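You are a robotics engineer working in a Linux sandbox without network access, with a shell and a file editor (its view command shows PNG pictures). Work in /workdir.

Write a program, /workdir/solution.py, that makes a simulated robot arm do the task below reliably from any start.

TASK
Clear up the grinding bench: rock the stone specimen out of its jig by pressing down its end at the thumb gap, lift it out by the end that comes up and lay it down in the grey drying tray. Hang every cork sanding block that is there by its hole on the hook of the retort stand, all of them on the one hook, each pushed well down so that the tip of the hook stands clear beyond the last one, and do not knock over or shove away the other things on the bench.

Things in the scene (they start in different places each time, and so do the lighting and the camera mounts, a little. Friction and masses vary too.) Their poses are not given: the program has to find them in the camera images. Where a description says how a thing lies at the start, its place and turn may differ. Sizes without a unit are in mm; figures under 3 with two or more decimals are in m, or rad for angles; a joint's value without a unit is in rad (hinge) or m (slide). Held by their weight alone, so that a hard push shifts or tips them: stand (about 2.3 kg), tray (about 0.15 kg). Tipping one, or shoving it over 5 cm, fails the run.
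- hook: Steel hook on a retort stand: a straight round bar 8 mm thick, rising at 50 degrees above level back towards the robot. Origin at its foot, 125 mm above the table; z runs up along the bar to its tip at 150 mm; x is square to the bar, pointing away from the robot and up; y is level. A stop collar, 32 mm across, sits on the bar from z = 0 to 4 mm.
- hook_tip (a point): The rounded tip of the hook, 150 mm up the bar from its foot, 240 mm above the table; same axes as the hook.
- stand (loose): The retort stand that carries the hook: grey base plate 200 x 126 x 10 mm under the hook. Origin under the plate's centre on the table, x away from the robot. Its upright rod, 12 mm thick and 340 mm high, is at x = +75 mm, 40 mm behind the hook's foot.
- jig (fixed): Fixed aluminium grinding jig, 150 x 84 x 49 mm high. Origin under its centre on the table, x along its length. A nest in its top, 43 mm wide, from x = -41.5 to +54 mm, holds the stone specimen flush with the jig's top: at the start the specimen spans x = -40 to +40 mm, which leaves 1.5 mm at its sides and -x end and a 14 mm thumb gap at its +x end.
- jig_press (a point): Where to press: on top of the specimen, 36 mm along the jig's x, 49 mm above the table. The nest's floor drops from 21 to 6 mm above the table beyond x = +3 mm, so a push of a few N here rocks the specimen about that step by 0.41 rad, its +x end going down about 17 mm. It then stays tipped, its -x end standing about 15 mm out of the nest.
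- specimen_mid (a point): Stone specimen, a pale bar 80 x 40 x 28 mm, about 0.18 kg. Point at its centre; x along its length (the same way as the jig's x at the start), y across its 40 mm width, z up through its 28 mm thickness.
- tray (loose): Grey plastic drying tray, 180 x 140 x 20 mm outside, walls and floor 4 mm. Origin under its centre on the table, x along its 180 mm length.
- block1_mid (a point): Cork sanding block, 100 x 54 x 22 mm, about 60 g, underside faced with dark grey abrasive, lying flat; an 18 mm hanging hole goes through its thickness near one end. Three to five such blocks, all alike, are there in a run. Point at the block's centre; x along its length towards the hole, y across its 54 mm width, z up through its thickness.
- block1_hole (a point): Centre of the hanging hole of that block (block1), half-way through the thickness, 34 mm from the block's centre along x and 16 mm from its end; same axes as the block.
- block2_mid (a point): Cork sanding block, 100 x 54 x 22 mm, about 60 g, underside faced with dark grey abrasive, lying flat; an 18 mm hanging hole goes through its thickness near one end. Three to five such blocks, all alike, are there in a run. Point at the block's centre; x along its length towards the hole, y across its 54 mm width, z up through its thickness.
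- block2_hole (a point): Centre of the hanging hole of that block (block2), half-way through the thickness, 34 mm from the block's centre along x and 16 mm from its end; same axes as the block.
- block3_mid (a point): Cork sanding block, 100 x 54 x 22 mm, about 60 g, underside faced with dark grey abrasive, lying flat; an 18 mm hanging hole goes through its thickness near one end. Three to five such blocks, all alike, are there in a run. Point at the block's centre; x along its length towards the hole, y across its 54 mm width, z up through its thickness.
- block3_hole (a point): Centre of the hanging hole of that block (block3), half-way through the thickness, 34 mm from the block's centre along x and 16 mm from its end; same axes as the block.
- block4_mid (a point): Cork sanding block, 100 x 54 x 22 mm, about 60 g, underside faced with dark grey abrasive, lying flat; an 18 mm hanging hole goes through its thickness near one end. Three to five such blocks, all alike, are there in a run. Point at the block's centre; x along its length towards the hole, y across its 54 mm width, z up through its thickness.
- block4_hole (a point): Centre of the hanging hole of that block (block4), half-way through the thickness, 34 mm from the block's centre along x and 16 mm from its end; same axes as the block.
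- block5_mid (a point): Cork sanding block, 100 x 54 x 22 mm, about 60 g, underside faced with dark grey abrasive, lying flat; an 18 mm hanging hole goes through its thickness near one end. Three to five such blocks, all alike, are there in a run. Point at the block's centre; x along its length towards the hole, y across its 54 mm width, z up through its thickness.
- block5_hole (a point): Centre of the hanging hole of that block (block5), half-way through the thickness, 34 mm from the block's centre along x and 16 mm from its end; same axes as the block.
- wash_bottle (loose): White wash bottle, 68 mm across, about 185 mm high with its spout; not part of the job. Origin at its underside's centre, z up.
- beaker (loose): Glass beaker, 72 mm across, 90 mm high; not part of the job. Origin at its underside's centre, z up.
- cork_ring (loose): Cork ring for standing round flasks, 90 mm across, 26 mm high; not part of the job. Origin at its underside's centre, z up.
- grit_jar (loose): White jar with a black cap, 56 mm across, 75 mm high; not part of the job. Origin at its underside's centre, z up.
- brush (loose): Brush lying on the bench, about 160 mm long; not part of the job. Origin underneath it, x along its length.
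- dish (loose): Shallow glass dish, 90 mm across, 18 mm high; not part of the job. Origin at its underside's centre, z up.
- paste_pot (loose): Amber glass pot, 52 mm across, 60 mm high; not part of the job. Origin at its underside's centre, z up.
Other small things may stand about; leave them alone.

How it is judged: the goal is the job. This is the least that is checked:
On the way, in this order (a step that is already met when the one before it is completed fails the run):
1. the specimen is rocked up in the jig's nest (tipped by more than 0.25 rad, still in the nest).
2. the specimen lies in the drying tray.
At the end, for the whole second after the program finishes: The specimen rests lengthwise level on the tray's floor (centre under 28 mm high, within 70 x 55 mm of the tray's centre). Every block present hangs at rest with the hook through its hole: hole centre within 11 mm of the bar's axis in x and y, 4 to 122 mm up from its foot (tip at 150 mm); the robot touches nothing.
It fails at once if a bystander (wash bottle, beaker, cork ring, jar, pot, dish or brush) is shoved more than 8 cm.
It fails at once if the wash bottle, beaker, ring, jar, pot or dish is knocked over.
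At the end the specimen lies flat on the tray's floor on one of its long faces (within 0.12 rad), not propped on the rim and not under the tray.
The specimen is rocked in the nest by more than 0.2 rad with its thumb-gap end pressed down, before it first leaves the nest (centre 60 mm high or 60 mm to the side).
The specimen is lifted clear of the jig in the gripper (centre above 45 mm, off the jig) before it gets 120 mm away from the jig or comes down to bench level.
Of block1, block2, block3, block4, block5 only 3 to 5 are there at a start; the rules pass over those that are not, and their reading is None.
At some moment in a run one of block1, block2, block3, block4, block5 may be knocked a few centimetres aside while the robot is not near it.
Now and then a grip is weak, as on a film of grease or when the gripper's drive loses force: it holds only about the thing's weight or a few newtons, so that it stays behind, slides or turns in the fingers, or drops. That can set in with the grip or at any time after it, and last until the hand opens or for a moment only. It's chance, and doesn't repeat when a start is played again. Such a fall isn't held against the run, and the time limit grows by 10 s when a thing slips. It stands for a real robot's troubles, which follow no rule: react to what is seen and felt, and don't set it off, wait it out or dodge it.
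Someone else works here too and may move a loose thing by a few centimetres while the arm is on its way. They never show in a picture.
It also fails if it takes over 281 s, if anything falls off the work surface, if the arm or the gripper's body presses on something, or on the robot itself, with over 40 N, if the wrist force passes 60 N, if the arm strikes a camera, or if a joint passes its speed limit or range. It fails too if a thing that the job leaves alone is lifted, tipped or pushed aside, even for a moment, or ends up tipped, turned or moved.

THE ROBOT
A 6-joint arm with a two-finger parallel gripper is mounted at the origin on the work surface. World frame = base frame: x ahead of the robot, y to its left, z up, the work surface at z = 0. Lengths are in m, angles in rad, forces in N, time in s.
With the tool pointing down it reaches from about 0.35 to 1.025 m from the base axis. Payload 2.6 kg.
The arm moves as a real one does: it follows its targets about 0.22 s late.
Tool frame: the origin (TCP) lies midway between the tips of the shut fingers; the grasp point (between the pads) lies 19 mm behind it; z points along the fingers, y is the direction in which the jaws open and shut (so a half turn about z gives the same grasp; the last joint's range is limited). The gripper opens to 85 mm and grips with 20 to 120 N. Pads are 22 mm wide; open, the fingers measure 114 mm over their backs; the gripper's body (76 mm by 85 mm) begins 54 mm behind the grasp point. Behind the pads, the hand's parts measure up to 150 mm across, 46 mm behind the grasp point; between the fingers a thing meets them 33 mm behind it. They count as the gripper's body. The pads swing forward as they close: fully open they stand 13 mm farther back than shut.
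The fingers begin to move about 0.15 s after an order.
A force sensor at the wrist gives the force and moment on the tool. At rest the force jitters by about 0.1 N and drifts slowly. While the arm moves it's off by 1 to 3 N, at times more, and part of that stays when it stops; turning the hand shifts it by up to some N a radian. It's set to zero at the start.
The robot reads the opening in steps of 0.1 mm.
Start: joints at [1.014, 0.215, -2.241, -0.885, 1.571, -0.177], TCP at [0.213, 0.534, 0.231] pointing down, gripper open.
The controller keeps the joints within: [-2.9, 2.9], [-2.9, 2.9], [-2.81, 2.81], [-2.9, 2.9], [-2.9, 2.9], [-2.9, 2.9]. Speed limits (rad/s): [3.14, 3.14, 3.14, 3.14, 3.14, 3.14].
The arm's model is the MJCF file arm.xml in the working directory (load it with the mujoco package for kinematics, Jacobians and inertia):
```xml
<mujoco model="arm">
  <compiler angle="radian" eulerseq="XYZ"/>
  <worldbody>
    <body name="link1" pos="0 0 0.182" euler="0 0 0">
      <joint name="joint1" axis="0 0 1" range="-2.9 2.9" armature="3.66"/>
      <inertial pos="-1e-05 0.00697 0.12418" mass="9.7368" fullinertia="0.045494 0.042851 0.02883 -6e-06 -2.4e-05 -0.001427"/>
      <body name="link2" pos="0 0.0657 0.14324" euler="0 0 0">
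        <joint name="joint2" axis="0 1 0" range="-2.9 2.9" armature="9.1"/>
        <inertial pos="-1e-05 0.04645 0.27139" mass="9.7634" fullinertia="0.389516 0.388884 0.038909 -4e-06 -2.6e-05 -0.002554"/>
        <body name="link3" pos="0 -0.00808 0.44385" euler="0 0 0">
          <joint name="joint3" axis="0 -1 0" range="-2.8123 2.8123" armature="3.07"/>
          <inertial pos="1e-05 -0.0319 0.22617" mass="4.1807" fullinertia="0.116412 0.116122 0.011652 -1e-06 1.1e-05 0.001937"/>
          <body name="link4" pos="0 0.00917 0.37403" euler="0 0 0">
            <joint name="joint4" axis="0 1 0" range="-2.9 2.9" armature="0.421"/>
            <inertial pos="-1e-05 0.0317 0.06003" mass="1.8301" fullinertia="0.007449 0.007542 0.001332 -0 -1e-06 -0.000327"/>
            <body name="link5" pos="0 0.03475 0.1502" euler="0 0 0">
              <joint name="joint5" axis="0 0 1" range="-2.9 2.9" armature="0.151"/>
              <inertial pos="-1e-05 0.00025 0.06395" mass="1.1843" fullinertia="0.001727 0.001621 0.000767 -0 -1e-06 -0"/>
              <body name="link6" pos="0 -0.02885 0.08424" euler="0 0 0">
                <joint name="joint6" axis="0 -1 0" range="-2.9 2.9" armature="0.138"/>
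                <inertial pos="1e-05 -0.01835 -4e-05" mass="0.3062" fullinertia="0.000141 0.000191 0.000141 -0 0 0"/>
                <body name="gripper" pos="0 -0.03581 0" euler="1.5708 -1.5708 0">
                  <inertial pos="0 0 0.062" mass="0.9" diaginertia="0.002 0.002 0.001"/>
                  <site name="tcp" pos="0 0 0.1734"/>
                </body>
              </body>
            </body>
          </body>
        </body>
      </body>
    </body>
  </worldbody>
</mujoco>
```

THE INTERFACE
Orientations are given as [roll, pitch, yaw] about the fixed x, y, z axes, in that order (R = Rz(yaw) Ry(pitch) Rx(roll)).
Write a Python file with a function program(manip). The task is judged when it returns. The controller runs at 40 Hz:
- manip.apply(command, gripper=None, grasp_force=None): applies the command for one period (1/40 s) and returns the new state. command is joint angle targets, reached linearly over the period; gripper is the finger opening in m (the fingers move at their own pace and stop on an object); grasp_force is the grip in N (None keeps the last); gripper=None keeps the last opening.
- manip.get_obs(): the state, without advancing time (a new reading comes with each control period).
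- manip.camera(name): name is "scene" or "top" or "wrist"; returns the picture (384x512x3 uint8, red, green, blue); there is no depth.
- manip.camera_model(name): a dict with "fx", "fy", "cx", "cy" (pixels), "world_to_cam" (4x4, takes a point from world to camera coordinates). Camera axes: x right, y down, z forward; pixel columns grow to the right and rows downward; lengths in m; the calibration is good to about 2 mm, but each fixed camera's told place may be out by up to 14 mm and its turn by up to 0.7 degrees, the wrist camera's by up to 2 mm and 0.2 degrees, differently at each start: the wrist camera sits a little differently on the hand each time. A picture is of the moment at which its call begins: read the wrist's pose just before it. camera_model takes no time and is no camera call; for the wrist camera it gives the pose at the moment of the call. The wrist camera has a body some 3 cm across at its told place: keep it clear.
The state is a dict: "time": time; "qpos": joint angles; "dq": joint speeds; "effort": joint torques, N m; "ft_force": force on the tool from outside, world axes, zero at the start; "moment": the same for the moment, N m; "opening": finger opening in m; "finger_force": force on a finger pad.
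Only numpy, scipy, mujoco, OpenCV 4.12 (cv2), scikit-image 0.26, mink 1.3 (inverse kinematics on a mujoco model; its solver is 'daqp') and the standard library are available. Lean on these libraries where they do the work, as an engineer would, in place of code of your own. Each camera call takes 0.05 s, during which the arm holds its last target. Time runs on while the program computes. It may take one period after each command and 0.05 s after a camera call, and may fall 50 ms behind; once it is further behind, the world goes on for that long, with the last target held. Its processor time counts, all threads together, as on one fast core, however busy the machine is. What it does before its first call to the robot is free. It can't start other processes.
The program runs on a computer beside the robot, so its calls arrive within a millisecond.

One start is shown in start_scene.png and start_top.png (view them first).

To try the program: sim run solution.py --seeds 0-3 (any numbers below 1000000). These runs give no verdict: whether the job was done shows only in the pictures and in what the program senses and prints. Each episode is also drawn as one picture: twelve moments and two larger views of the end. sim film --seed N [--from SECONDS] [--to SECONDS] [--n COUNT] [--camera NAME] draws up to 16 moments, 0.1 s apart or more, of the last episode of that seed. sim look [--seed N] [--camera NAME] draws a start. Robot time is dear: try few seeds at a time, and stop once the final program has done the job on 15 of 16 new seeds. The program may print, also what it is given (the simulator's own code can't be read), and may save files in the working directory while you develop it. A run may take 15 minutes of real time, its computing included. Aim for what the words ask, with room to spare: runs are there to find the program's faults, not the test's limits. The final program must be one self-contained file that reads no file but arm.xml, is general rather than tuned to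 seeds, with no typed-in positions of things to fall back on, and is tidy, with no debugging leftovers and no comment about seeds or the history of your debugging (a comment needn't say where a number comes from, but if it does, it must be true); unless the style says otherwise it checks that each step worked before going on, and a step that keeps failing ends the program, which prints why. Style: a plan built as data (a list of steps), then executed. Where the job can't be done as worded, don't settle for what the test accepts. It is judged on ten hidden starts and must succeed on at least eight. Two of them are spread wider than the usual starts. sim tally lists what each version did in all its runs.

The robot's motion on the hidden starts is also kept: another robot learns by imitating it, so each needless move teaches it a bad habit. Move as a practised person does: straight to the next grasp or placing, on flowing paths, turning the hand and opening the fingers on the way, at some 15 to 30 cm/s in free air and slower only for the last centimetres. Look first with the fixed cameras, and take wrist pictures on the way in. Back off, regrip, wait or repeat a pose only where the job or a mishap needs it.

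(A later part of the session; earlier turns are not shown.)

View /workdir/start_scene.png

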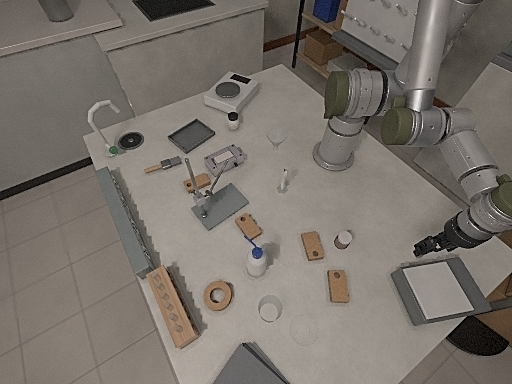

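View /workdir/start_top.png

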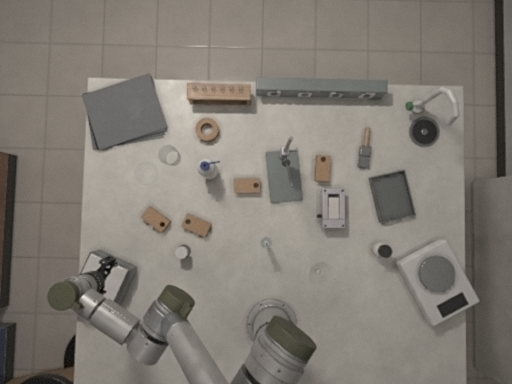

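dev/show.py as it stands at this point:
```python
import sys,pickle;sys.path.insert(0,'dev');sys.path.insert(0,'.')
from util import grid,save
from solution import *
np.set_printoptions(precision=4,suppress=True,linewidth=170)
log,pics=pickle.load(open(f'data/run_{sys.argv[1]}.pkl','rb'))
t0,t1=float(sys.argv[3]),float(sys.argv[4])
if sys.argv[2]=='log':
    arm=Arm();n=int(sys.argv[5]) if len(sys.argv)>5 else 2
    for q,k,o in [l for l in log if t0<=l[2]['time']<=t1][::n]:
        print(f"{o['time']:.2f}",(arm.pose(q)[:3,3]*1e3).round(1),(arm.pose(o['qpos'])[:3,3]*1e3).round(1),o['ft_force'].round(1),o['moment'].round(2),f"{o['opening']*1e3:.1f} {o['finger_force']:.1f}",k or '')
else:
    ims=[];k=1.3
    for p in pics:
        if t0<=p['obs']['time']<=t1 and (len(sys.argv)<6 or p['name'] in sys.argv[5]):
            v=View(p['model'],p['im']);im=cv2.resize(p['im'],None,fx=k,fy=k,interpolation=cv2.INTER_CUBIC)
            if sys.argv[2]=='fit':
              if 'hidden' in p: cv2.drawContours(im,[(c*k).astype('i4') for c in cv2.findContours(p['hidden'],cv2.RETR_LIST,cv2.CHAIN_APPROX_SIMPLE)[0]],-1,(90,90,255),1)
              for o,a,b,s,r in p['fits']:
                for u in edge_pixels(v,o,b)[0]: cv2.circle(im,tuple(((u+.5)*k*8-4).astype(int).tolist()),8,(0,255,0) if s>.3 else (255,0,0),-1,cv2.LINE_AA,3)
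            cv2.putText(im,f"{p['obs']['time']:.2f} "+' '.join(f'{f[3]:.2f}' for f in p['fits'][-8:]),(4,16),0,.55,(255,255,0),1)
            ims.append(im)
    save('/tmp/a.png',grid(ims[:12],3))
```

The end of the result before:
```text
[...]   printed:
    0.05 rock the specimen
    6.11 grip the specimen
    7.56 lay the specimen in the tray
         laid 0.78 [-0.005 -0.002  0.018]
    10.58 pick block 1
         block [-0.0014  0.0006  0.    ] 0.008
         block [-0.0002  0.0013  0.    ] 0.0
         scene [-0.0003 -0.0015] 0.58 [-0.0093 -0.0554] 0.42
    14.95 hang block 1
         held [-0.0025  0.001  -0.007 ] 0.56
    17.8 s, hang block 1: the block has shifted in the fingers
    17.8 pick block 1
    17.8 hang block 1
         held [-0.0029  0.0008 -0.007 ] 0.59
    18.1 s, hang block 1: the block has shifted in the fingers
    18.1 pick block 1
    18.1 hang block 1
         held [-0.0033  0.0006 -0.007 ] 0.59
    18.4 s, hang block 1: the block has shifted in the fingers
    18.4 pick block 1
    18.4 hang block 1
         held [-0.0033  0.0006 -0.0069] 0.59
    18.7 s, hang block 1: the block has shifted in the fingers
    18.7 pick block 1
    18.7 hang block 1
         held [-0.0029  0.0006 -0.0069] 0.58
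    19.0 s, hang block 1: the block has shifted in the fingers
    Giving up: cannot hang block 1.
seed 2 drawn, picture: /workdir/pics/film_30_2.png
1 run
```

```bash
cd /workdir; python dev/show.py 1 fit 11 13; cp /tmp/a.png /tmp/b.png; python dev/show.py 1 log 31.2 33.4 3; python dev/show.py 2 log 14.4 16 3;  python dev/show.py 1 fit 30 33.7 wrist; cp /tmp/a.png /tmp/c.png; python dev/show.py 2 fit 13 18 wrist; python -c "
import cv2,numpy as np
cv2.imwrite('/tmp/a.png',np.vstack([cv2.imread(f'/tmp/{x}.png')[:500] for x in 'bca']))"
```

View /tmp/a.png

```text
31.21 [310.8 315.1   4. ] [310.3 312.7  22.2] [-2.2  1.1  0. ] [-0.1  -0.09 -0.02] 65.0 0.0 
31.28 [310.8 315.1   0.8] [310.4 312.8  16. ] [-2.2  0.6  0.5] [-0.09 -0.08 -0.03] 65.0 0.0 
31.36 [310.8 315.1   1. ] [310.4 312.7  10.1] [-2.1  0.8  0.5] [-0.1  -0.09 -0.03] 65.0 0.0 
31.43 [310.8 315.1   1.5] [310.3 313.1   5.9] [-2.5  0.8  0.5] [-0.1  -0.09 -0.02] 65.0 0.0 
31.51 [310.8 315.1   1.5] [310.6 313.6   3.8] [-2.4  0.7  0.1] [-0.11 -0.1  -0.04] 65.0 0.0 
31.63 [310.8 315.1   1.5] [310.9 314.5   2.6] [-2.3  1.1  0.6] [-0.1  -0.09 -0.03] 65.0 0.0 
31.71 [310.8 315.1   1.5] [310.9 314.8   2.3] [-2.4  1.1 -0. ] [-0.09 -0.09 -0.03] 59.2 0.0 
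31.78 [310.8 315.1   1.5] [311.4 315.3   2.9] [-3.9 -0.5  7. ] [-0.34  0.54  0.01] 51.7 71.1 
31.86 [310.8 315.1   4.5] [311.6 315.4   2.9] [-4.3 -0.8  9.9] [-0.33  0.57  0.06] 51.4 70.9 
31.93 [310.8 315.1  11.7] [311.6 315.4   2.9] [-3.6 -1.  10.3] [-0.39  0.52  0.08] 51.3 70.8 
32.01 [310.7 315.1  23.2] [311.5 315.2   3.1] [-2.3  0.7 -1.5] [-0.12 -0.11 -0.02] 51.3 72.7 
32.08 [310.6 315.   38.5] [311.8 315.4   7. ] [-2.2  0.8 -2.3] [-0.09 -0.11 -0.03] 51.2 72.6 
32.16 [310.5 315.   57.3] [312.1 315.5  15.6] [-2.3  0.8 -1.5] [-0.11 -0.1  -0.02] 51.2 72.6 
32.23 [310.4 314.9  76.8] [312.  315.5  27.8] [-2.5  0.4 -1.1] [-0.11 -0.1  -0.02] 51.2 72.6 
32.31 [310.8 314.3  95.9] [312.4 315.7  43.6] [-2.5  1.1 -0.8] [-0.1  -0.09 -0.02] 51.2 72.6 
32.38 [314.6 308.9 116.5] [312.9 316.   61.6] [-1.9  1.2 -1.2] [-0.1  -0.1  -0.02] 51.2 72.6 
32.46 [322.6 297.8 135.8] [313.  315.9  80.4] [-3.   2.4 -0.6] [-0.02 -0.08 -0.03] 51.2 72.6 
32.53 [332.4 284.7 151.7] [314.4 312.1  99.9] [-2.7  1.5 -0.7] [-0.03 -0.05 -0.03] 51.2 72.6 
32.61 [343.2 270.6 165.7] [317.8 304.2 118.3] [-3.1  1.2 -0.6] [-0.07  0.   -0.01] 51.2 72.6 
32.68 [354.7 255.8 178.3] [325.4 294.  135.8] [-3.   1.2  0.2] [-0.09 -0.07 -0.04] 51.2 72.6 
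32.76 [366.8 240.5 189.6] [334.7 282.  151.4] [-3.6  1.9  0.7] [-0.08 -0.06 -0.03] 51.2 68.6 
32.83 [379.5 224.9 199.8] [345.4 268.6 165.7] [-2.5  0.7  0.7] [-0.11 -0.08 -0.03] 53.2 8.9 
32.91 [392.6 209.  209. ] [357.  254.4 178.8] [-2.   1.9  0.9] [-0.12 -0.06 -0.03] 50.7 72.6 
32.98 [406.2 193.1 217.2] [369.3 239.8 190.6] [-3.7  1.1  0.7] [-0.15  0.03 -0.02] 50.3 72.5 
33.06 [420.3 177.1 224.4] [383.3 224.8 201.3] [-2.8  0.4 -0.2] [-0.16 -0.02 -0.04] 50.1 72.5 
33.13 [434.6 161.6 230.4] [396.8 209.6 210.5] [-2.6  0.4 -0.3] [-0.15  0.05 -0.03] 50.1 72.4 
33.21 [448.5 147.2 234.7] [410.9 194.2 220.3] [-3.  -0.3 -0.3] [-0.17  0.14 -0.03] 50.0 72.4 
33.28 [462.2 133.9 237.6] [425.8 179.2 228.3] [-0.9 -0.9  0.4] [-0.21  0.14 -0.04] 50.0 72.4 
14.40 [642.5 208.8   7.3] [639.8 206.8  26.1] [ 0.4 -0.5 -0.2] [-0.22  0.02 -0.  ] 65.0 0.0 
14.47 [642.5 208.8   2.6] [641.3 207.3  19.8] [ 0.2 -0.5  0.3] [-0.22  0.02 -0.01] 65.0 0.0 
14.55 [642.5 208.8   1.6] [641.7 207.8  13.1] [-0.2  0.1 -0.4] [-0.22  0.03 -0.  ] 65.0 0.0 
14.62 [642.5 208.8   2.3] [641.5 208.1   7.3] [ 0.1  0.  -0.3] [-0.23  0.04  0.01] 65.0 0.0 
14.70 [642.5 208.8   2.5] [641.4 208.4   4.1] [ 0.1 -0.4 -0.5] [-0.23  0.06 -0.  ] 65.0 0.0 {'gripper': 0.0, 'grasp_force': 70}
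14.82 [642.5 208.8   2.5] [642.3 208.7   3.3] [-0.2 -0.4 -0.1] [-0.22  0.04 -0.  ] 65.0 0.0 
14.90 [642.5 208.8   2.5] [642.6 208.8   3.2] [0.8 0.1 0.5] [-0.24 -0.25 -0.07] 55.6 0.9 
14.97 [642.6 208.8   3.3] [643.4 208.9   3.9] [ 0.6 -0.9  2.9] [-0.21 -0.01 -0.03] 51.4 72.7 
15.05 [642.6 208.8   7.5] [643.4 208.9   4. ] [-0.2 -0.7  4.2] [-0.18  0.16  0.03] 51.2 71.9 
15.12 [642.6 208.8  16.1] [643.4 208.9   4. ] [-0.8 -0.6  4.7] [-0.12  0.24  0.05] 51.2 71.9 
15.20 [642.5 208.8  28.8] [642.8 208.8   4. ] [ 0.1  0.5 -1.7] [-0.26  0.05 -0.  ] 51.2 71.6 
15.28 [642.4 208.8  45.5] [642.4 208.5   8.9] [-0.5 -0.  -2.2] [-0.27  0.07  0.  ] 53.2 10.9 
15.35 [642.4 208.8  64.9] [643.1 208.7  20.3] [-0.4  0.2 -0.9] [-0.25  0.06 -0.  ] 51.3 71.8 
15.43 [642.3 208.8  84.1] [643.3 208.7  34.2] [ 0.2  0.  -1.3] [-0.28  0.06  0.01] 50.4 72.6 
15.50 [641.4 208.1 103.9] [643.8 208.7  51. ] [-0.4  0.2 -1.2] [-0.27  0.05 -0.  ] 50.3 72.5 
15.57 [637.  204.8 125.9] [644.1 208.8  69.4] [-0.1  0.2 -0.7] [-0.26  0.03 -0.01] 50.1 72.5 
15.65 [629.5 198.9 146.8] [643.  208.5  88.7] [ 1.1  0.1 -1.1] [-0.28  0.01 -0.01] 50.1 72.5 
15.72 [620.  191.4 165.9] [639.7 208.2 109.6] [ 1.1  0.9 -0.3] [-0.2   0.01 -0.  ] 50.1 72.5 
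15.80 [610.1 183.1 181.9] [634.4 204.9 130.9] [1.1 1.2 0.5] [-0.21  0.02 -0.  ] 50.1 72.4 
15.88 [603.8 177.8 190.7] [626.6 198.4 150. ] [-0.4 -0.3  0.5] [-0.27  0.06  0.01] 50.1 72.4 
15.95 [600.  174.4 196. ] [617.5 190.7 164.8] [ 1.4 -0.4  1.4] [-0.19  0.01 -0.  ] 50.1 72.4
```

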